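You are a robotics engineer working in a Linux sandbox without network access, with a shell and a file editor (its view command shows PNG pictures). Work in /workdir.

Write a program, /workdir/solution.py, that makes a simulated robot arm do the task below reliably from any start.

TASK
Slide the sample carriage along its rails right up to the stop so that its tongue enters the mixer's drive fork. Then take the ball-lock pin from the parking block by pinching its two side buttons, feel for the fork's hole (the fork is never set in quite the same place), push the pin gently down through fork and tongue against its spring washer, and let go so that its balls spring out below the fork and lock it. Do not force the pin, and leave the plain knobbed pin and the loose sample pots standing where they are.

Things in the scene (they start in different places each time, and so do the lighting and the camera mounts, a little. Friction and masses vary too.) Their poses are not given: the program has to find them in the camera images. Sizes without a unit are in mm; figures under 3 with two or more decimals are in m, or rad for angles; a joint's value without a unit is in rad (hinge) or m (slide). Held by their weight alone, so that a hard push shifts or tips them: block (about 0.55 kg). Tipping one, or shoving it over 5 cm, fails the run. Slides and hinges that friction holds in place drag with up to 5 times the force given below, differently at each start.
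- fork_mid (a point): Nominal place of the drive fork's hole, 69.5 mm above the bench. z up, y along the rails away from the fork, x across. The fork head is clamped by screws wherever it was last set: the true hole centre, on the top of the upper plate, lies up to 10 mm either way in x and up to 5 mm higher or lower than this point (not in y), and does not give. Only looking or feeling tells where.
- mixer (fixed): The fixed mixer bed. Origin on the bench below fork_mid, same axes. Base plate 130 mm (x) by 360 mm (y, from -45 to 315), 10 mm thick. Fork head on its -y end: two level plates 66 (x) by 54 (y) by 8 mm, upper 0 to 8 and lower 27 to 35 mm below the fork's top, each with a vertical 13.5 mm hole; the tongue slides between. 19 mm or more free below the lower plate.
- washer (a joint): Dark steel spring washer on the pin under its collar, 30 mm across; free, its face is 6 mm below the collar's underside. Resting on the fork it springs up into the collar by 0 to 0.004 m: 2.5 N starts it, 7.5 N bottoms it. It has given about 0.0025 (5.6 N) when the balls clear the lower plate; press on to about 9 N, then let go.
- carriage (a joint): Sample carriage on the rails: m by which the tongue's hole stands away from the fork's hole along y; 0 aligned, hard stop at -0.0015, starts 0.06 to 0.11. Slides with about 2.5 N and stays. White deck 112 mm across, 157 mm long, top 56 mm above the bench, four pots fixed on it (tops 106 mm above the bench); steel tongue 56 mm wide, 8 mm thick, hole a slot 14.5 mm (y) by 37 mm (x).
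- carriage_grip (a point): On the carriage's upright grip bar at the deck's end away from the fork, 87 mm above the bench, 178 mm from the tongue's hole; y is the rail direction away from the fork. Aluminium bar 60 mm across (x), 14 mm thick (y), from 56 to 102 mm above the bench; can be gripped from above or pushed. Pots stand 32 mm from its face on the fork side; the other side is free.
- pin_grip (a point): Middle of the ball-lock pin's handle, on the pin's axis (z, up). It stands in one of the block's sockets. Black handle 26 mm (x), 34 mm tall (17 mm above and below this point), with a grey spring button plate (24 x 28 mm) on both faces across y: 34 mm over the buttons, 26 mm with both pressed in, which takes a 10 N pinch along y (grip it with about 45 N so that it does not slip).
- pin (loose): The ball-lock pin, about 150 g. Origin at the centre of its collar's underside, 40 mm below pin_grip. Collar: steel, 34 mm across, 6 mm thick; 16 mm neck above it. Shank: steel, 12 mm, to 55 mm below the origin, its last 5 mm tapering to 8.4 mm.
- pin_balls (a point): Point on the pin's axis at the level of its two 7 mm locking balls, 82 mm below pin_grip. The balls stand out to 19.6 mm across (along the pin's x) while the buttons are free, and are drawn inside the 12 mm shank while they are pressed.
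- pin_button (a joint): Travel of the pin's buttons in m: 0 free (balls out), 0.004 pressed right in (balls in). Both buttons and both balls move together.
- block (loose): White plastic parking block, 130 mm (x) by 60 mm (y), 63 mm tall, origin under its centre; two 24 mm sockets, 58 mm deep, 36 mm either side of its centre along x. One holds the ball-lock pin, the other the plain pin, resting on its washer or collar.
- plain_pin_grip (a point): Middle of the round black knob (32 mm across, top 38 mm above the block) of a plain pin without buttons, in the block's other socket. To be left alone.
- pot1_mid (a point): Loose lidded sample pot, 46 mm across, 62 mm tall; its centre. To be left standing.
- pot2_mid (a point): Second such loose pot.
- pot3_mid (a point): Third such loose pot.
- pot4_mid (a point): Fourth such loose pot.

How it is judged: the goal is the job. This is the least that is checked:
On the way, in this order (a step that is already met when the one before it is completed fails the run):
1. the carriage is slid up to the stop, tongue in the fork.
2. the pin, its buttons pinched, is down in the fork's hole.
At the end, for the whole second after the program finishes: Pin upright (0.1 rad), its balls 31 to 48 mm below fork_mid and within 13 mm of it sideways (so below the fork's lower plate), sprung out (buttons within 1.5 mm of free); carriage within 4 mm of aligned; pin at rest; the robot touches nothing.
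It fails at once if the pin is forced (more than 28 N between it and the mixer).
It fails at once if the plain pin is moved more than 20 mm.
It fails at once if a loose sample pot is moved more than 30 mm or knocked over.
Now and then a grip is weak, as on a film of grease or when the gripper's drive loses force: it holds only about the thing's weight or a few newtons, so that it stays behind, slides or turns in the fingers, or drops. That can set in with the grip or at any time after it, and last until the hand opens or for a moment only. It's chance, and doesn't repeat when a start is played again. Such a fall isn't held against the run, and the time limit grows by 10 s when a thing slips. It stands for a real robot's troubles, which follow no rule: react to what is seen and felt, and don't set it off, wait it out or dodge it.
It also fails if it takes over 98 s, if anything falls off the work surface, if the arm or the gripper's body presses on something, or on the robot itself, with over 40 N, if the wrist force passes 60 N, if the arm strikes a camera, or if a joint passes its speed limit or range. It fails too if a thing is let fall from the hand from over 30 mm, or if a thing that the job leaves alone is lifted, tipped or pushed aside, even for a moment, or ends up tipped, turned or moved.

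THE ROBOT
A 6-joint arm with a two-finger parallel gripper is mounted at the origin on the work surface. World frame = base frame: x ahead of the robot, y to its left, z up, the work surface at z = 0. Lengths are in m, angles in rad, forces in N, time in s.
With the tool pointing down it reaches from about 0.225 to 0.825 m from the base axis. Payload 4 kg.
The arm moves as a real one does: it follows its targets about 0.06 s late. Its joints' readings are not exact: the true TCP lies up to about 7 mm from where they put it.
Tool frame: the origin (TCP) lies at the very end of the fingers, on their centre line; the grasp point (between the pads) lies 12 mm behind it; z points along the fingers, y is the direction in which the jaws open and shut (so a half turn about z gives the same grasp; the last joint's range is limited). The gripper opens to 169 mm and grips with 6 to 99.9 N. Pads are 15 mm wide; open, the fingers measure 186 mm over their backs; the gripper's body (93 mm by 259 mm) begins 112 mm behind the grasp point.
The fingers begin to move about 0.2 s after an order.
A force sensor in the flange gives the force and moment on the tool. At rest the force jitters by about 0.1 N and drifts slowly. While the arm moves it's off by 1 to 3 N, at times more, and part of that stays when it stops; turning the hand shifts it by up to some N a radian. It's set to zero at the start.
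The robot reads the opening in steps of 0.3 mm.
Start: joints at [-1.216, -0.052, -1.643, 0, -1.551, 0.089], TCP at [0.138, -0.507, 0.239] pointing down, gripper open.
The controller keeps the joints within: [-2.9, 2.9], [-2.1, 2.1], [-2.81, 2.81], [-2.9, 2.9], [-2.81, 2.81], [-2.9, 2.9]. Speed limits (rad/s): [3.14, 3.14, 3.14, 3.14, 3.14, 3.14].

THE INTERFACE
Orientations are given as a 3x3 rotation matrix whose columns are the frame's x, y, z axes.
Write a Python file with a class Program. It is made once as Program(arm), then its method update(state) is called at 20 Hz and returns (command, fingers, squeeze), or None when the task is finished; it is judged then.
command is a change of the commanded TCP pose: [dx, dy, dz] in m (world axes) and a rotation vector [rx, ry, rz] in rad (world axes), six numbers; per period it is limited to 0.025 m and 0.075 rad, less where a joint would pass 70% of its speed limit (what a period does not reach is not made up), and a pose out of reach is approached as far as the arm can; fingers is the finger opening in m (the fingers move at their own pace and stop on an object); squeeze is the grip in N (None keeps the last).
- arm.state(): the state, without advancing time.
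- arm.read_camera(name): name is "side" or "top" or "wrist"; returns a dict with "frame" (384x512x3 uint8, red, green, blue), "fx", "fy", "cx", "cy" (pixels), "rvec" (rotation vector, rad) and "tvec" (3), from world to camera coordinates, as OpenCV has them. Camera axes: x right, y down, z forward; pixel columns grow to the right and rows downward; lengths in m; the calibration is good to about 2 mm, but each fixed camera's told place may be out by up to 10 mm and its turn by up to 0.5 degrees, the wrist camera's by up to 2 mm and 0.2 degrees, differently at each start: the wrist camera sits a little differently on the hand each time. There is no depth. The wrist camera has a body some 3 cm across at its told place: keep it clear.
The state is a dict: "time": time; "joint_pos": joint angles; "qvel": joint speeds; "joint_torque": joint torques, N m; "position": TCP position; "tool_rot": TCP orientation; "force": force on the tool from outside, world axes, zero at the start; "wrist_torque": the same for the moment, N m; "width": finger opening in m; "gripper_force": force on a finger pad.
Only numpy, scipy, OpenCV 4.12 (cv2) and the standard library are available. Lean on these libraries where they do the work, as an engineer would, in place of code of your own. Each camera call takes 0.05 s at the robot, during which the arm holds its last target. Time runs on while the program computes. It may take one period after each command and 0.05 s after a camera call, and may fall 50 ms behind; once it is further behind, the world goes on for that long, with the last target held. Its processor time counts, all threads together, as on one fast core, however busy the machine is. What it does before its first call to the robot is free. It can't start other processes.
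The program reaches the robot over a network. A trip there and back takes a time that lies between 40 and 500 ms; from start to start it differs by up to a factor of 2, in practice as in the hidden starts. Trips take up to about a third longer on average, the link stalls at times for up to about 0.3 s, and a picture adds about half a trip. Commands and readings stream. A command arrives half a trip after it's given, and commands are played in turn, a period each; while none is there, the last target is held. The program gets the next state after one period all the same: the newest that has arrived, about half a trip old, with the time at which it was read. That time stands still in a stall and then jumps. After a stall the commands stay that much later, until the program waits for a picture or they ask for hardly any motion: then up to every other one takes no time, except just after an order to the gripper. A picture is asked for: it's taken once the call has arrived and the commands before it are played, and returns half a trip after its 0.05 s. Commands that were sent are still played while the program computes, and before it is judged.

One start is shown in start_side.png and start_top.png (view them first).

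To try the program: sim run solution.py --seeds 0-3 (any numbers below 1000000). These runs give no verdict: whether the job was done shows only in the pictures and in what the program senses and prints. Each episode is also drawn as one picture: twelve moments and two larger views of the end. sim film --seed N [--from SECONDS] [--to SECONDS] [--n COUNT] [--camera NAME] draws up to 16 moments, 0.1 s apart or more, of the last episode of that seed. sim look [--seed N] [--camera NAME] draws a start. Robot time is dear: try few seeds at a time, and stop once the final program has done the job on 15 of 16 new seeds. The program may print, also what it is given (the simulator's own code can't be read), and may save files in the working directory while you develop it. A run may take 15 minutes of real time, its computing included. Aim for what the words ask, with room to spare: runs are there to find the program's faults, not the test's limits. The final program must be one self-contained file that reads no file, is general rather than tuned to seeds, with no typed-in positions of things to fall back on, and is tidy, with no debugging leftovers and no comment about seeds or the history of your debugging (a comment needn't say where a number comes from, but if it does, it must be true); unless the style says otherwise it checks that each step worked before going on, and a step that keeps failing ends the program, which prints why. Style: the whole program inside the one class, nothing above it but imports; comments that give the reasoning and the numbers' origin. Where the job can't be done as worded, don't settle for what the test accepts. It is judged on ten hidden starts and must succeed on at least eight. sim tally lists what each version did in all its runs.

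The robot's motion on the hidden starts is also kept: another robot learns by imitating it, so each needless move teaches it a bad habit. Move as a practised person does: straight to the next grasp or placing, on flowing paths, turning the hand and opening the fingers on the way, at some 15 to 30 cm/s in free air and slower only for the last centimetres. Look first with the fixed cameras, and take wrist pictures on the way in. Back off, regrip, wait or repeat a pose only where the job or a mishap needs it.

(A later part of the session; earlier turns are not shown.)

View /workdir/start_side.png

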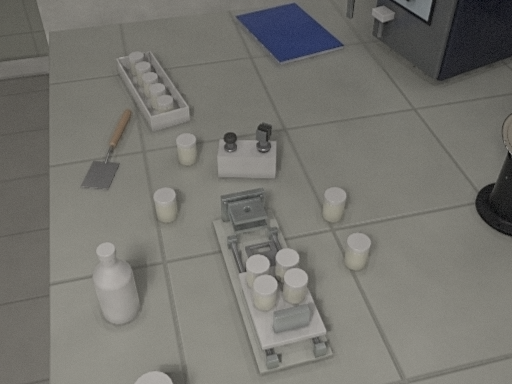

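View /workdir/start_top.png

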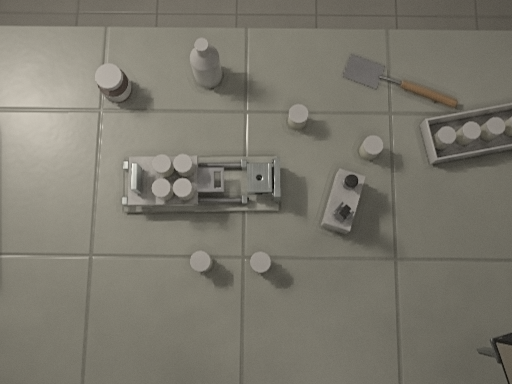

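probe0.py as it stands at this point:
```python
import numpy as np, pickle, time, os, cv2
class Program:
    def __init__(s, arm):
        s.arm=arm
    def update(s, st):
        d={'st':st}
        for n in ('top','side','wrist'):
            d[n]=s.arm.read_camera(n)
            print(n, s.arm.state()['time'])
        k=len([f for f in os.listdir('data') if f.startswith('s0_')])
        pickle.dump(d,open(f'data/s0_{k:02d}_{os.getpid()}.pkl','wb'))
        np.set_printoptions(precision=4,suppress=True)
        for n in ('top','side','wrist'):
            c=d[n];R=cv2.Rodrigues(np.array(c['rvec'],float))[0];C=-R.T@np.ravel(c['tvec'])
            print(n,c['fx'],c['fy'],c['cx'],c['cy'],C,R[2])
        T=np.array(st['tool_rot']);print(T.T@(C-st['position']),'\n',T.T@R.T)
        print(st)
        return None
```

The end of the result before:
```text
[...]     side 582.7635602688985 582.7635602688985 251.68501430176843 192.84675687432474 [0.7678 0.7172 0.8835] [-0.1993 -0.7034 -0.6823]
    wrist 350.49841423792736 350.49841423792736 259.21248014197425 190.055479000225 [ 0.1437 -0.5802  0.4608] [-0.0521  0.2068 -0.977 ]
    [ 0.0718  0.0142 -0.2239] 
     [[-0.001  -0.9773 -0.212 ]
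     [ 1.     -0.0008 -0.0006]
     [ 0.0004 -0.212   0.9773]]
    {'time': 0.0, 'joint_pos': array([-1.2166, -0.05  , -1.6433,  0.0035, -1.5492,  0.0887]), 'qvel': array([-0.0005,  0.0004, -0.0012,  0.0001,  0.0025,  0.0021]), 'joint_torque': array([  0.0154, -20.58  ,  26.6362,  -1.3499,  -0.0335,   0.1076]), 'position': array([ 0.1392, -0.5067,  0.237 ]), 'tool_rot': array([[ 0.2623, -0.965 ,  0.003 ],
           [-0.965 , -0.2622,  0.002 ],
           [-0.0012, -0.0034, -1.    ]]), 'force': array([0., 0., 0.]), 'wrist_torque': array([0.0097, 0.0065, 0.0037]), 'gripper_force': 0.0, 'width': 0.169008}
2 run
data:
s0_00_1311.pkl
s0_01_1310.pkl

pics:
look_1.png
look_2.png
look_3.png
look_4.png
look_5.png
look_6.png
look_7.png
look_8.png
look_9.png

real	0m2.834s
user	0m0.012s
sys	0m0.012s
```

```bash
cd /workdir; sed -i '/print(/d' probe0.py; sed -i "s/for n in ('top','side','wrist'):\n            c=/X/" probe0.py; rm data/*; cat > probe0.py <<'E'
import numpy as np, pickle, os
class Program:
    def __init__(s, arm):
        s.arm=arm
    def update(s, st):
        d={'st':st}
        for n in ('top','side'):
            d[n]=s.arm.read_camera(n)
        print(s.arm.state()['time'])
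        pickle.dump(d,open('data/last.pkl','wb'))
        return None
E
for s in $(seq 0 11); do sim run probe0.py --seeds $s | tr '\n' ' ' | cut -c1-20,130-; mv data/last.pkl data/f_$s.pkl; done
cat > rect.py <<'E'
import numpy as np, cv2, pickle
def rect(c,z,x0,x1,y0,y1,res):
    R=cv2.Rodrigues(np.array(c['rvec'],float))[0];t=np.ravel(c['tvec'])
    K=np.array([[c['fx'],0,c['cx']],[0,c['fy'],c['cy']],[0,0,1]])
    A=np.array([[0,-res,x1],[-res,0,y1],[0,0,z],[0,0,1]])
    H=K@np.c_[R,t]@A
    return cv2.warpPerspective(c['frame'],H,(int((y1-y0)/res),int((x1-x0)/res)),flags=cv2.INTER_CUBIC|cv2.WARP_INVERSE_MAP)
if __name__=='__main__':
    I=[rect(pickle.load(open(f'data/f_{s}.pkl','rb'))['top'],0.1,0.3,0.8,-0.4,0.4,0.0015)[...,::-1] for s in range(12)]
    cv2.imwrite('m.png',np.vstack([np.hstack(I[k*3:k*3+3]) for k in range(4)]))
E
python3 rect.py
```

View /workdir/m.png

```text
seed 0: ran (1.68 s) 0.0}   printed:     0.3417 1 run 
seed 1: ran (1.64 s) 0.0}   printed:     0.3083 1 run 
seed 2: ran (1.69 s) 0.0}   printed:     0.3417 1 run 
seed 3: ran (1.58 s) 0.0}   printed:     0.2583 1 run 
seed 4: ran (1.62 s) 0.0}   printed:     0.2917 1 run 
seed 5: ran (1.63 s) 0.0}   printed:     0.2917 1 run 
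seed 6: ran (1.59 s) 0.0}   printed:     0.2583 1 run 
seed 7: ran (1.72 s) 0.0}   printed:     0.375 1 run 
seed 8: ran (1.72 s) 0.0}   printed:     0.3667 1 run 
seed 9: ran (1.6 s) 0.0}   printed:     0.2667 1 run 
seed 10: ran (1.6 s) 0.0}   printed:     0.2667 1 run 
seed 11: ran (1.64 s: 0.0}   printed:     0.3083 1 run
```

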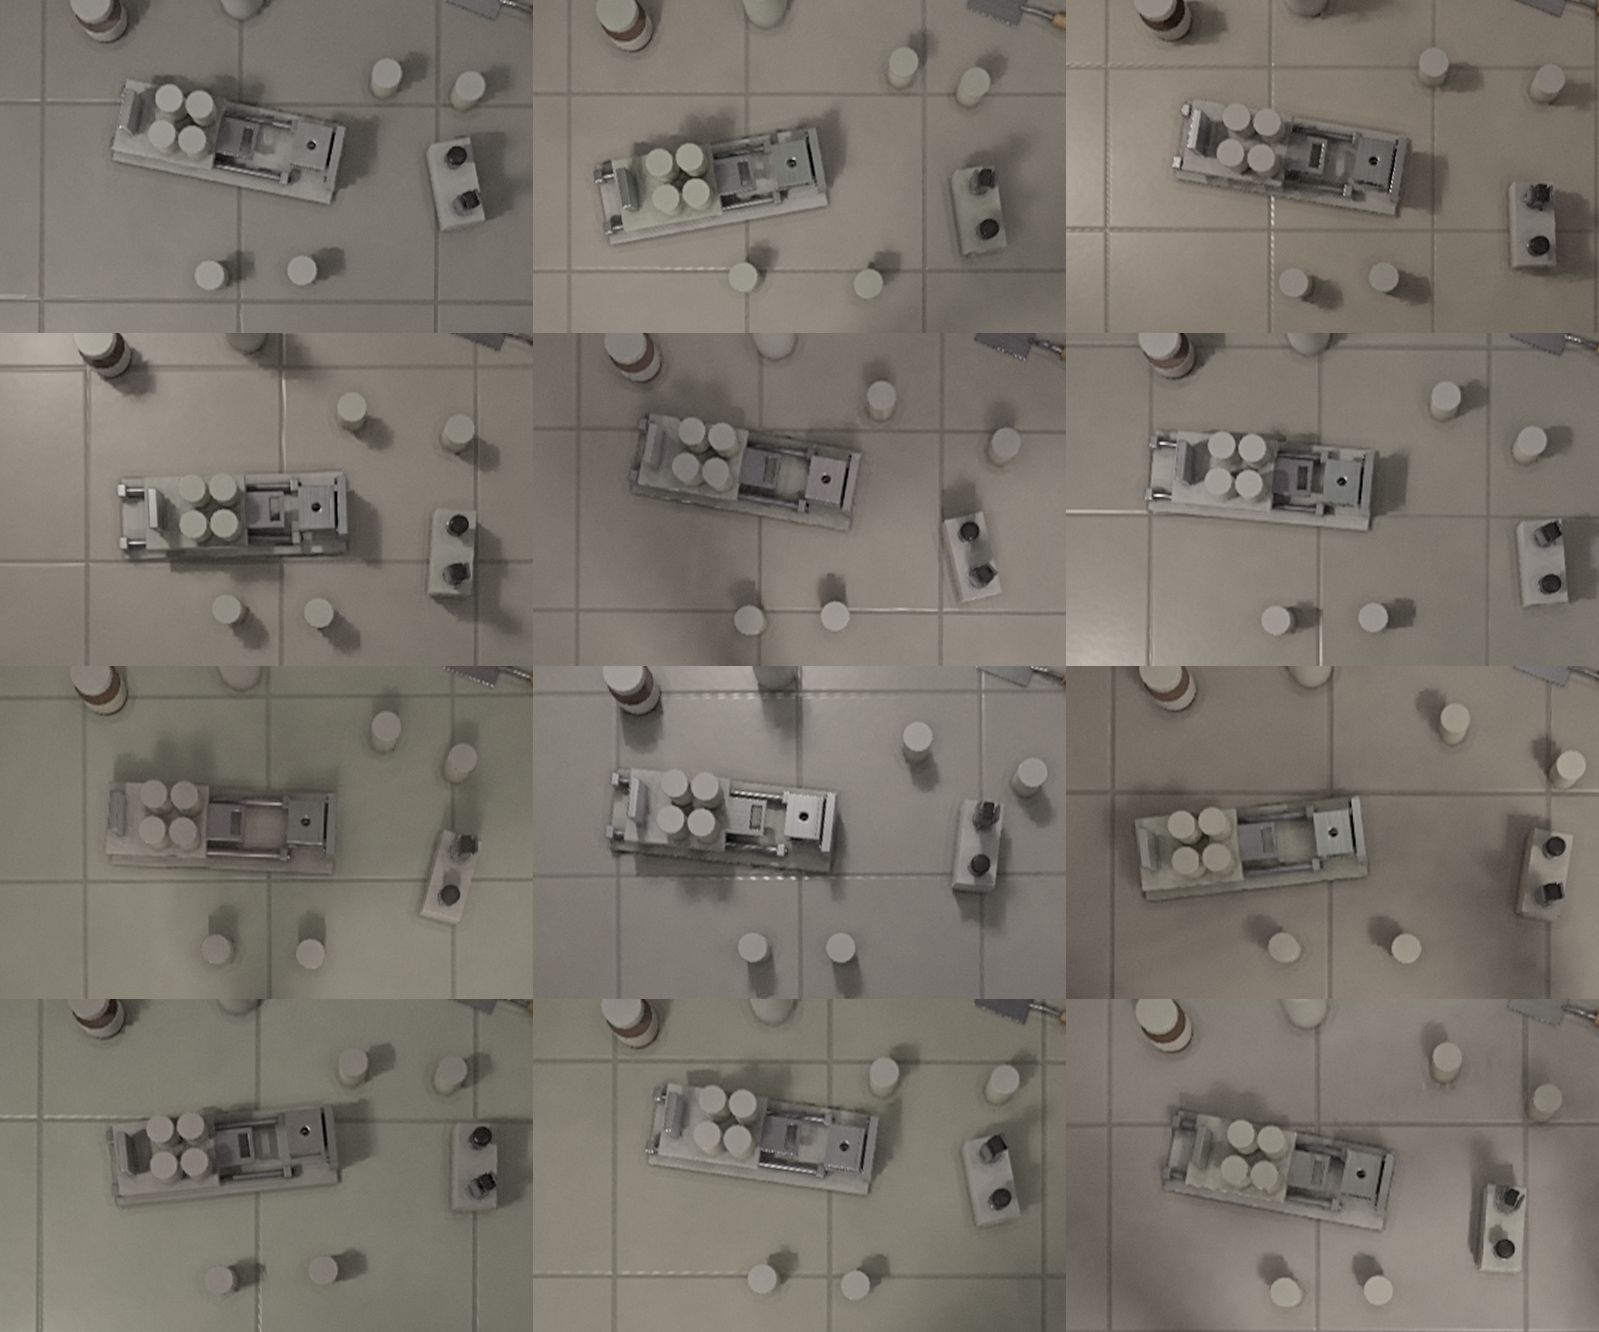

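```bash
cd /workdir; cat > probe1.py <<'E'
import numpy as np, pickle, os
from scipy.spatial.transform import Rotation as Ro
def down(a):
    return np.array([[np.cos(a),np.sin(a),0],[np.sin(a),-np.cos(a),0],[0,0,-1]])
class Program:
    def __init__(s, arm):
        s.arm=arm; s.g=None; s.w=0.169; s.sq=45; s.log=[]; s.pics=[]
    def update(s, st):
        s.st=st
        if s.g is None:
            s.p=np.array(st['position']); s.R=np.array(st['tool_rot']); s.g=s.run()
        s.log.append(dict(st,cmd=s.p.copy(),wc=s.w))
        try: p,R=next(s.g)
        except StopIteration:
            pickle.dump((s.log,s.pics),open('data/p1.pkl','wb')); return None
        c=np.r_[p-s.p,Ro.from_matrix(R@s.R.T).as_rotvec()]; s.p=p;s.R=R
        return c,s.w,s.sq
    def move(s,p,R=None,T=1):
        p0=s.p;R0=s.R;R=R0 if R is None else R;r=Ro.from_matrix(R@R0.T).as_rotvec();n=int(T*20)
        for i in range(1,n+1):
            u=i/n;u=u*u*(3-2*u)
            yield p0+u*(np.array(p)-p0),Ro.from_rotvec(r*u).as_matrix()@R0
    def wait(s,n):
        for i in range(n): yield s.p,s.R
    def pic(s):
        c=s.arm.read_camera('wrist'); c['st']=s.arm.state(); c['cmd']=s.p; c['cmdR']=s.R; s.pics.append(c)
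    def run(s):
        hole=np.array([.589,-.066,0]);bar=np.array([.64,.208,0]);u=(bar-hole)/np.linalg.norm(bar-hole)
        a=np.arctan2(u[1],u[0])-np.pi/2; Z=np.array([0,0,1.])
        s.w=0.0
        yield from s.move(hole+.1*u+.22*Z,down(a),3); s.pic()
        yield from s.move(bar+.03*u+.14*Z,None,1); s.pic()
        yield from s.wait(5); s.pic()
        yield from s.move(bar+.03*u+.08*Z,None,.7)
        yield from s.wait(4); f0=s.st['force']
        for i in range(200):
            f=(s.st['force']-f0)@u
            if f>22: break
            d=(s.p-hole)@u
            yield s.p-u*(.003 if d>.21 else .0004),s.R
        yield from s.wait(8); s.pic()
        yield from s.move(s.p+.01*u,None,.5)
        s.w=.07
        yield from s.move(s.p+.1*Z,None,.6)
        yield from s.move(hole+.18*Z,None,1); s.pic()
        pin=np.array([.493,-.296,0])
        yield from s.move(pin+.2*Z,down(0),1.3); s.pic()
        yield from s.move(pin+.15*Z,down(0),.5); s.pic()
        yield from s.move(pin+.135*Z-[.06,0,0],down(0),.5); s.pic()
E
sim run probe1.py --seeds 0; python3 -c "
import pickle,numpy as np,cv2
L,P=pickle.load(open('data/p1.pkl','rb'))
np.set_printoptions(precision=4,suppress=True,linewidth=200)
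for l in L[::2]: print(round(l['time'],3),l['cmd'],l['position'],np.round(l['force'],1),round(l['width'],4),round(l['gripper_force'],1))
I=[p['frame'][...,::-1] for p in P]+[P[0]['frame']*0]
cv2.imwrite('m.png',np.vstack([np.hstack(I[k*3:k*3+3]) for k in range(3)]))
for p in P:
  R=cv2.Rodrigues(np.array(p['rvec'],float))[0];C=-R.T@np.ravel(p['tvec']);st=p['st'];print(st['tool_rot'].T@(C-st['position']),p['cmdR'].T@(C-p['cmd']))
"
```

View /workdir/m.png

```text
seed 0: ran (17.59 s)
  peaks (forces smoothed over 0.04 s; joint_speed as a share of its limit): {'wrist_N': 25.68, 'joint_speed': 0.26}
seed 0 drawn, picture: /workdir/pics/film_15_0.png
1 run
0.0 [ 0.1392 -0.5067  0.237 ] [ 0.1392 -0.5067  0.237 ] [0. 0. 0.] 0.169 0.0
0.058 [ 0.1407 -0.505   0.2369] [ 0.1392 -0.5067  0.237 ] [0.1 0.  0. ] 0.169 0.0
0.158 [ 0.1452 -0.4999  0.2368] [ 0.1393 -0.5067  0.2372] [-1.2 -0.2 -1.1] 0.169 0.0
0.258 [ 0.1523 -0.4916  0.2365] [ 0.1423 -0.5041  0.2387] [-0.9 -0.1 -0.2] 0.1687 0.0
0.35 [ 0.162  -0.4805  0.2362] [ 0.1476 -0.4976  0.2386] [-1.1  0.5  0.6] 0.1536 0.0
0.45 [ 0.1739 -0.4668  0.2357] [ 0.156  -0.4872  0.2382] [-1.3 -0.6  0.2] 0.1294 0.0
0.558 [ 0.1879 -0.4507  0.2352] [ 0.1679 -0.473   0.2377] [-2.   0.4 -0.9] 0.1021 0.0
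0.658 [ 0.2038 -0.4324  0.2347] [ 0.1812 -0.4577  0.2373] [-2.3  0.2 -0.1] 0.0766 0.0
0.758 [ 0.2213 -0.4122  0.234 ] [ 0.1964 -0.4403  0.2369] [-3.7 -1.3  0.2] 0.0514 0.0
0.858 [ 0.2403 -0.3903  0.2333] [ 0.2133 -0.4208  0.2363] [-2.1 -1.8 -0.4] 0.0262 0.0
0.958 [ 0.2606 -0.367   0.2326] [ 0.2317 -0.3996  0.2357] [-3.4 -0.3 -0.8] 0.0047 0.0
1.05 [ 0.2819 -0.3425  0.2318] [ 0.2498 -0.3788  0.2351] [-3.2 -0.1 -0.5] 0.0007 0.0
1.15 [ 0.304 -0.317  0.231] [ 0.2706 -0.3547  0.2344] [-3.3 -0.3 -0.3] 0.0003 0.0
1.258 [ 0.3267 -0.2908  0.2302] [ 0.2941 -0.3276  0.2336] [-4.5  0.  -0. ] 0.0003 0.0
1.358 [ 0.3499 -0.2641  0.2293] [ 0.3166 -0.3016  0.2328] [-5.   1.4 -1. ] 0.0003 0.0
1.45 [ 0.3733 -0.2372  0.2285] [ 0.3372 -0.277   0.2321] [-5.  -1.7 -1.5] 0.0003 0.0
1.55 [ 0.3966 -0.2103  0.2277] [ 0.3591 -0.2491  0.2305] [-6.2  0.5 -0.6] 0.0003 0.0
1.65 [ 0.4198 -0.1836  0.2268] [ 0.382  -0.2214  0.2289] [-6.   0.4 -0.3] 0.0003 0.0
1.758 [ 0.4425 -0.1574  0.226 ] [ 0.4072 -0.1921  0.228 ] [-7.3 -0.6 -1.2] 0.0003 0.0
1.858 [ 0.4647 -0.132   0.2252] [ 0.4299 -0.1656  0.2272] [-6.8 -1.8 -0.5] 0.0003 0.0
1.95 [ 0.4859 -0.1074  0.2244] [ 0.4503 -0.142   0.2265] [-6.7 -0.9 -1.1] 0.0003 0.0
2.058 [ 0.5062 -0.0841  0.2237] [ 0.4736 -0.115   0.2257] [-8.7 -1.8 -0.6] 0.0003 0.0
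2.158 [ 0.5252 -0.0622  0.223 ] [ 0.4942 -0.0911  0.225 ] [-9.  -1.8 -0.9] 0.0003 0.0
2.25 [ 0.5427 -0.042   0.2223] [ 0.512  -0.0705  0.2243] [-9.1 -2.3  0.4] 0.0003 0.0
2.358 [ 0.5586 -0.0237  0.2218] [ 0.5316 -0.0477  0.2236] [-10.2  -2.1  -0.9] 0.0003 0.0
2.458 [ 0.5726 -0.0076  0.2213] [ 0.5481 -0.0285  0.223 ] [-9.8 -2.7 -0.9] 0.0003 0.0
2.558 [0.5846 0.0061 0.2208] [ 0.5629 -0.0114  0.2225] [-9.9 -2.9 -0. ] 0.0003 0.0
2.658 [0.5942 0.0172 0.2205] [0.5759 0.0034 0.222 ] [-10.6  -3.1  -0.4] 0.0003 0.0
2.75 [0.6013 0.0254 0.2202] [0.5864 0.0145 0.2219] [-10.2  -2.9  -0.8] 0.0003 0.0
2.858 [0.6058 0.0306 0.2201] [0.5966 0.0242 0.2217] [-10.6  -3.4  -0.3] 0.0003 0.0
2.958 [0.6073 0.0323 0.22  ] [0.6025 0.03   0.2215] [-10.5  -3.5   0. ] 0.0003 0.0
3.25 [0.6084 0.0381 0.2178] [0.6059 0.0326 0.2215] [-10.2  -4.4  -0.5] 0.0003 0.0
3.35 [0.6113 0.0537 0.2117] [0.606  0.0327 0.2209] [-10.9  -6.8   0.4] 0.0003 0.0
3.45 [0.6155 0.0766 0.2027] [0.6071 0.0431 0.2166] [-11.3  -5.7   1.5] 0.0003 0.0
3.542 [0.6207 0.1045 0.1918] [0.6112 0.0618 0.2093] [-10.6  -5.6  -0.9] 0.0003 0.0
3.65 [0.6264 0.1349 0.18  ] [0.6164 0.0902 0.1983] [-11.6  -4.3  -0.4] 0.0003 0.0
3.75 [0.632  0.1653 0.1682] [0.622  0.12   0.1867] [-10.8  -4.5  -1. ] 0.0003 0.0
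3.85 [0.6372 0.1932 0.1573] [0.6286 0.1513 0.1746] [-10.5  -4.6   0.2] 0.0003 0.0
3.95 [0.6415 0.2162 0.1483] [0.6338 0.1819 0.163 ] [-10.7  -3.8  -0.9] 0.0003 0.0
4.05 [0.6444 0.2317 0.1422] [0.638  0.2085 0.1529] [-10.5  -3.2  -0.9] 0.0003 0.0
4.15 [0.6455 0.2375 0.14  ] [0.6413 0.2275 0.1453] [-10.7  -2.4  -1.2] 0.0003 0.0
4.442 [0.6455 0.2375 0.14  ] [0.6441 0.2382 0.1413] [-10.9  -4.3  -1.1] 0.0003 0.0
4.542 [0.6455 0.2375 0.14  ] [0.6442 0.2379 0.1413] [-11.   -4.2  -0.5] 0.0003 0.0
4.833 [0.6455 0.2375 0.1391] [0.6443 0.2376 0.1413] [-11.2  -4.2  -0.5] 0.0003 0.0
4.933 [0.6455 0.2375 0.1329] [0.6444 0.2376 0.1413] [-11.4  -4.   -0.7] 0.0003 0.0
5.033 [0.6455 0.2375 0.1225] [0.6459 0.2383 0.1402] [-10.5  -4.3   1.4] 0.0003 0.0
5.133 [0.6455 0.2375 0.11  ] [0.646  0.2383 0.1317] [-11.4  -4.2  -0. ] 0.0003 0.0
5.225 [0.6455 0.2375 0.0975] [0.6453 0.2381 0.1198] [-9.9 -4.3  0.2] 0.0003 0.0
5.333 [0.6455 0.2375 0.0871] [0.6446 0.2378 0.1048] [-11.2  -3.8  -0.7] 0.0003 0.0
5.433 [0.6455 0.2375 0.0809] [0.6442 0.2377 0.0926] [-10.7  -4.7  -1. ] 0.0003 0.0
5.533 [0.6455 0.2375 0.08  ] [0.6439 0.2376 0.0841] [-10.7  -4.4  -1.2] 0.0003 0.0
5.633 [0.6455 0.2375 0.08  ] [0.6439 0.2376 0.081 ] [-11.4  -3.7  -1. ] 0.0003 0.0
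5.733 [0.6449 0.2345 0.08  ] [0.644  0.2376 0.081 ] [-10.6  -4.3  -0.3] 0.0003 0.0
5.833 [0.6438 0.2286 0.08  ] [0.6439 0.2375 0.0807] [-10.1  -1.3  -0.1] 0.0003 0.0
5.933 [0.6427 0.2227 0.08  ] [0.6425 0.2319 0.0797] [-10.3  -3.6  -0.5] 0.0003 0.0
6.025 [0.6416 0.2168 0.08  ] [0.642  0.2292 0.0798] [-8.8  6.3 -3.4] 0.0003 3.9
6.133 [0.6405 0.2109 0.08  ] [0.641  0.2237 0.0798] [-8.7  3.2 -4.2] 0.0003 3.8
6.233 [0.6395 0.2051 0.08  ] [0.6399 0.2179 0.0798] [-8.5  3.2 -4.1] 0.0003 3.8
6.333 [0.6384 0.1992 0.08  ] [0.6388 0.212  0.0798] [-8.   3.7 -3.9] 0.0003 3.8
6.433 [0.6373 0.1933 0.08  ] [0.6377 0.2061 0.0798] [-8.3  3.7 -4.2] 0.0003 3.8
6.533 [0.6362 0.1874 0.08  ] [0.6366 0.2002 0.0798] [-8.5  3.1 -4.2] 0.0003 3.8
6.625 [0.6351 0.1815 0.08  ] [0.6356 0.1948 0.0798] [-8.7  3.8 -3.9] 0.0003 3.8
6.725 [0.634  0.1756 0.08  ] [0.6345 0.1889 0.0798] [-7.8  3.8 -4.2] 0.0003 3.8
6.833 [0.6329 0.1697 0.08  ] [0.6332 0.1825 0.0797] [-8.1  3.6 -4.6] 0.0003 3.8
6.933 [0.6318 0.1638 0.08  ] [0.6321 0.1766 0.0797] [-8.2  3.9 -3.9] 0.0003 3.8
7.025 [0.6307 0.1579 0.08  ] [0.6311 0.1711 0.0797] [-8.2  3.  -4.9] 0.0003 3.8
7.133 [0.6296 0.152  0.08  ] [0.6299 0.1647 0.0797] [-8.7  4.2 -3.7] 0.0003 3.8
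7.233 [0.6285 0.1461 0.08  ] [0.6288 0.1588 0.0797] [-8.   4.5 -4.8] 0.0003 3.8
7.325 [0.6274 0.1402 0.08  ] [0.6278 0.1534 0.0798] [-8.3  3.5 -4.6] 0.0003 3.8
7.433 [0.6272 0.1394 0.08  ] [0.6266 0.147  0.0798] [-8.2  3.4 -4.6] 0.0003 3.8
7.533 [0.6271 0.1386 0.08  ] [0.626  0.1436 0.0797] [-8.   3.9 -4.2] 0.0003 3.6
7.633 [0.6269 0.1378 0.08  ] [0.6258 0.1429 0.0797] [-8.2  4.1 -4.4] 0.0003 3.7
7.733 [0.6268 0.137  0.08  ] [0.6257 0.1423 0.0797] [-8.1  4.4 -4.6] 0.0003 3.7
7.825 [0.6266 0.1362 0.08  ] [0.6256 0.1416 0.0797] [-8.2  3.8 -4.5] 0.0003 3.7
7.933 [0.6265 0.1354 0.08  ] [0.6254 0.1408 0.0797] [-7.8  4.  -4.6] 0.0003 3.7
8.033 [0.6263 0.1347 0.08  ] [0.6253 0.14   0.0797] [-8.4  3.5 -4.2] 0.0003 3.7
8.133 [0.6262 0.1339 0.08  ] [0.6251 0.1392 0.0797] [-8.2  3.7 -4.4] 0.0003 3.7
8.233 [0.6261 0.1331 0.08  ] [0.625  0.1384 0.0797] [-8.7  3.3 -3.7] 0.0003 3.7
8.333 [0.6259 0.1323 0.08  ] [0.6248 0.1376 0.0797] [-8.7  2.7 -3.5] 0.0003 3.7
8.433 [0.6258 0.1315 0.08  ] [0.6247 0.1368 0.0797] [-9.1  3.1 -3.9] 0.0003 3.7
8.525 [0.6256 0.1307 0.08  ] [0.6245 0.1361 0.0797] [-8.7  3.5 -4.3] 0.0003 3.7
8.633 [0.6255 0.1299 0.08  ] [0.6244 0.1352 0.0797] [-8.7  3.1 -4.7] 0.0003 3.7
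8.725 [0.6253 0.1292 0.08  ] [0.6242 0.1345 0.0797] [-8.5  3.5 -4.1] 0.0003 3.7
8.825 [0.6252 0.1284 0.08  ] [0.6241 0.1338 0.0797] [-8.6  3.8 -4.6] 0.0003 3.7
8.925 [0.625  0.1276 0.08  ] [0.624  0.133  0.0797] [-8.6  3.5 -4. ] 0.0003 3.7
9.033 [0.6249 0.1268 0.08  ] [0.6238 0.1321 0.0797] [-9.   2.7 -4. ] 0.0003 3.7
9.133 [0.6247 0.126  0.08  ] [0.6236 0.1313 0.0797] [-9.1  3.3 -4.2] 0.0003 3.7
9.233 [0.6246 0.1252 0.08  ] [0.6235 0.1305 0.0797] [-9.1  3.3 -4.1] 0.0003 3.7
9.325 [0.6244 0.1244 0.08  ] [0.6233 0.1298 0.0797] [-8.6  3.7 -3.9] 0.0003 3.7
9.425 [0.6243 0.1236 0.08  ] [0.6233 0.1293 0.0797] [-8.4  4.8 -4.6] 0.0003 4.2
9.533 [0.6242 0.1229 0.08  ] [0.6233 0.1293 0.0797] [-7.5  6.  -5.1] 0.0003 5.0
9.633 [0.624  0.1221 0.08  ] [0.6233 0.1293 0.0797] [-7.6  6.6 -5.1] 0.0003 5.3
9.733 [0.6239 0.1213 0.08  ] [0.6233 0.1293 0.0798] [-7.3  7.6 -5.3] 0.0003 6.0
9.833 [0.6237 0.1205 0.08  ] [0.6233 0.1293 0.0798] [-6.8  8.7 -5.2] 0.0003 6.6
9.933 [0.6236 0.1197 0.08  ] [0.6233 0.1294 0.0798] [-6.6 10.  -5.3] 0.0003 7.3
10.033 [0.6234 0.1189 0.08  ] [0.6233 0.1293 0.0798] [-6.2 11.3 -5.8] 0.0003 7.9
10.133 [0.6233 0.1181 0.08  ] [0.6233 0.1293 0.0798] [-5.4 12.7 -5.8] 0.0003 8.6
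10.225 [0.6231 0.1174 0.08  ] [0.6233 0.1293 0.0799] [-5.3 13.9 -6. ] 0.0003 9.2
10.333 [0.623  0.1166 0.08  ] [0.6233 0.1293 0.0799] [-4.6 15.1 -6.3] 0.0003 9.9
10.433 [0.6228 0.1158 0.08  ] [0.6233 0.1293 0.0799] [-4.2 16.3 -6.6] 0.0003 10.5
10.533 [0.6228 0.1154 0.08  ] [0.6233 0.1293 0.0799] [-3.9 17.9 -6.9] 0.0003 11.1
10.625 [0.6228 0.1154 0.08  ] [0.6234 0.1293 0.0799] [-3.6 19.1 -6.8] 0.0003 11.7
10.725 [0.6228 0.1154 0.08  ] [0.6234 0.1293 0.0799] [-3.4 19.  -7.1] 0.0003 11.8
10.825 [0.6228 0.1154 0.08  ] [0.6233 0.1293 0.0799] [-3.3 19.  -7. ] 0.0003 11.8
11.117 [0.6228 0.1157 0.08  ] [0.6233 0.1293 0.0799] [-3.5 19.1 -7. ] 0.0003 11.8
11.225 [0.6232 0.1175 0.08  ] [0.6233 0.1293 0.0799] [-3.2 19.1 -7. ] 0.0003 11.8
11.317 [0.6237 0.1203 0.08  ] [0.6233 0.1294 0.0799] [-3.2 18.1 -7.3] 0.0003 11.4
11.425 [0.6242 0.1231 0.08  ] [0.6234 0.1294 0.0799] [-3.3 10.9 -7.1] 0.0003 7.8
11.517 [0.6245 0.1249 0.08  ] [0.6233 0.1294 0.0798] [-5.7  7.1 -5.9] 0.0003 5.6
11.625 [0.6246 0.1252 0.082 ] [0.6233 0.1295 0.0799] [-6.8  4.1 -5. ] 0.0003 4.0
11.725 [0.6246 0.1252 0.0956] [0.6232 0.1294 0.08  ] [-5.8  4.  -8. ] 0.0003 4.1
11.825 [0.6246 0.1252 0.1176] [0.6219 0.1293 0.0849] [ -7.3   6.6 -13.1] 0.0003 5.4
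11.925 [0.6246 0.1252 0.1424] [0.6211 0.132  0.1011] [ -5.5  16.1 -19.2] 0.0074 9.6
12.025 [0.6246 0.1252 0.1644] [0.6197 0.1241 0.1277] [-10.1  -8.1  -0.4] 0.0299 0.0
12.117 [0.6246 0.1252 0.178 ] [0.6222 0.1238 0.1514] [-10.5  -4.3   0.3] 0.0528 0.0
12.225 [0.6243 0.1238 0.18  ] [0.6228 0.1245 0.172 ] [-10.6  -3.7   1.6] 0.0682 0.0
12.325 [0.6224 0.1136 0.18  ] [0.623  0.125  0.1798] [-10.6  -3.    1.3] 0.0699 0.0
12.425 [0.619  0.0953 0.18  ] [0.6225 0.12   0.1814] [-10.   -1.8  -0.3] 0.0699 0.0
12.525 [0.6146 0.0713 0.18  ] [0.6192 0.1048 0.1817] [-11.3  -1.8  -0.3] 0.0699 0.0
12.617 [0.6095 0.0439 0.18  ] [0.6154 0.0847 0.1817] [-11.4  -2.6   0.3] 0.0699 0.0
12.725 [0.6041 0.0153 0.18  ] [0.6101 0.0561 0.1818] [-10.8  -3.6   0.2] 0.0699 0.0
12.817 [ 0.599  -0.0121  0.18  ] [0.6053 0.0301 0.1819] [-11.2  -4.3  -0.4] 0.0699 0.0
12.925 [ 0.5946 -0.0361  0.18  ] [ 0.5996 -0.001   0.182 ] [-10.   -4.3  -0.7] 0.0699 0.0
13.025 [ 0.5912 -0.0544  0.18  ] [ 0.5946 -0.0288  0.182 ] [-11.2  -6.7   0.2] 0.0699 0.0
13.125 [ 0.5893 -0.0646  0.18  ] [ 0.5906 -0.0497  0.1821] [-11.3  -5.2   0.5] 0.0699 0.0
13.417 [ 0.5886 -0.067   0.1801] [ 0.5876 -0.0673  0.1817] [-11.7  -3.3  -0.1] 0.0699 0.0
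13.517 [ 0.5855 -0.0745  0.1807] [ 0.5877 -0.0669  0.1816] [-11.5  -3.1  -0. ] 0.0699 0.0
13.617 [ 0.5797 -0.0882  0.1819] [ 0.5862 -0.0682  0.1818] [-10.7  -2.   -1.4] 0.0699 0.0
13.717 [ 0.5719 -0.107   0.1836] [ 0.582  -0.0795  0.1828] [-10.5  -2.4  -1. ] 0.0699 0.0
13.808 [ 0.5625 -0.1296  0.1855] [ 0.5761 -0.0949  0.1842] [-11.6  -3.6   0.1] 0.0699 0.0
13.917 [ 0.552  -0.1547  0.1877] [ 0.5667 -0.1178  0.1862] [-11.6  -4.9  -0.9] 0.0699 0.0
14.008 [ 0.541 -0.181  0.19 ] [ 0.5576 -0.14    0.1882] [-11.2  -4.3  -0. ] 0.0699 0.0
14.117 [ 0.53   -0.2073  0.1923] [ 0.5459 -0.1682  0.1907] [-10.7  -4.5   0. ] 0.0699 0.0
14.217 [ 0.5195 -0.2324  0.1945] [ 0.5349 -0.1949  0.193 ] [-11.1  -5.   -0.2] 0.0699 0.0
14.317 [ 0.5101 -0.255   0.1964] [ 0.5232 -0.2211  0.1943] [-11.4  -5.1   0.6] 0.0699 0.0
14.417 [ 0.5023 -0.2738  0.1981] [ 0.5114 -0.2456  0.1956] [-11.7  -5.1  -0.8] 0.0699 0.0
14.517 [ 0.4965 -0.2875  0.1993] [ 0.5029 -0.2662  0.1982] [-11.7  -5.3   0. ] 0.0699 0.0
14.617 [ 0.4934 -0.295   0.1999] [ 0.4962 -0.2823  0.1998] [-12.4  -6.5  -0.4] 0.0699 0.0
14.908 [ 0.493  -0.296   0.1986] [ 0.491  -0.2962  0.2015] [-11.5  -5.7  -0.3] 0.0699 0.0
15.008 [ 0.493  -0.296   0.1892] [ 0.4911 -0.2962  0.2013] [-12.   -5.4  -0.2] 0.0699 0.0
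15.108 [ 0.493 -0.296  0.175] [ 0.492  -0.2967  0.1978] [-12.3  -5.5   2.4] 0.0699 0.0
15.208 [ 0.493  -0.296   0.1608] [ 0.4926 -0.2968  0.1847] [-12.1  -6.1   0.9] 0.0699 0.0
15.308 [ 0.493  -0.296   0.1514] [ 0.492  -0.2963  0.1687] [-12.2  -5.8  -1.1] 0.0699 0.0
15.6 [ 0.4913 -0.296   0.1496] [ 0.4915 -0.2957  0.1509] [-11.8  -6.3  -0.5] 0.0699 0.0
15.692 [ 0.48   -0.296   0.1468] [ 0.4915 -0.2957  0.1507] [-10.2  -6.2   0.2] 0.0699 0.0
15.8 [ 0.463  -0.296   0.1425] [ 0.4859 -0.2936  0.1485] [-8.3 -2.5 -0.3] 0.0699 0.0
15.9 [ 0.446  -0.296   0.1382] [ 0.4707 -0.2935  0.1448] [-10.7  -5.3  -0.4] 0.0699 0.0
15.992 [ 0.4347 -0.296   0.1354] [ 0.4542 -0.2936  0.1409] [-12.7  -5.9   0.2] 0.0699 0.0
[ 0.0712  0.0145 -0.2239] [ 0.0695  0.0136 -0.2254]
[ 0.0715  0.0156 -0.2243] [ 0.0694  0.0138 -0.2255]
[ 0.0717  0.0141 -0.2239] [ 0.0703  0.0133 -0.2253]
[ 0.0718  0.0142 -0.2239] [ 0.069   0.0037 -0.2239]
[ 0.0718  0.013  -0.2241] [ 0.0702  0.0141 -0.2258]
[ 0.0719  0.0129 -0.2236] [ 0.0693  0.0121 -0.2252]
[ 0.0717  0.0142 -0.2257] [ 0.0701  0.0132 -0.2266]
[ 0.0739  0.0139 -0.2239] [ 0.0722  0.0126 -0.225 ]
```

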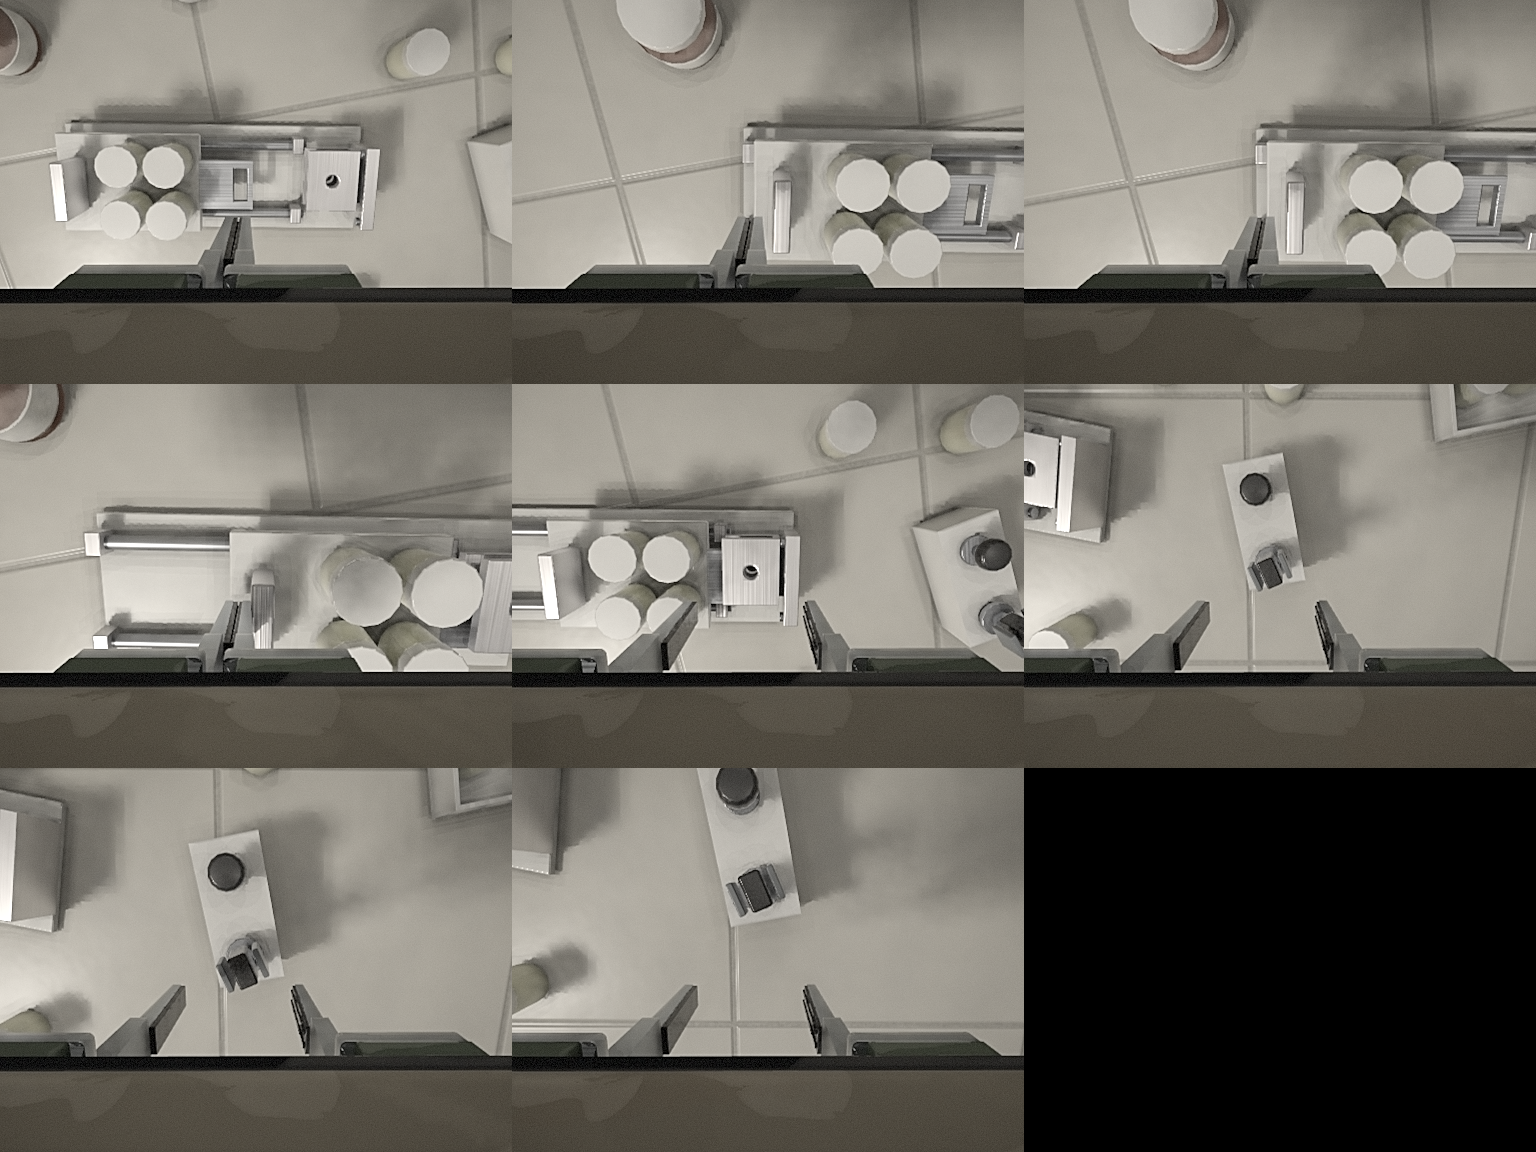

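```bash
cd /workdir; python3 -c "
import pickle,numpy as np,cv2
L,P=pickle.load(open('data/p1.pkl','rb'))
def z(i,x,y,r=50): return cv2.resize(P[i]['frame'][y-r:y+r,x-r:x+r,::-1],(600,600),interpolation=cv2.INTER_CUBIC)
cv2.imwrite('m.png',np.vstack([np.hstack([z(0,335,182),z(4,242,188),z(4,242,188,16)]),np.hstack([z(5,248,180,36),z(6,220,198,36),z(7,242,120,36)])]))
"
```

View /workdir/m.png

View /workdir/pics/film_15_0.png

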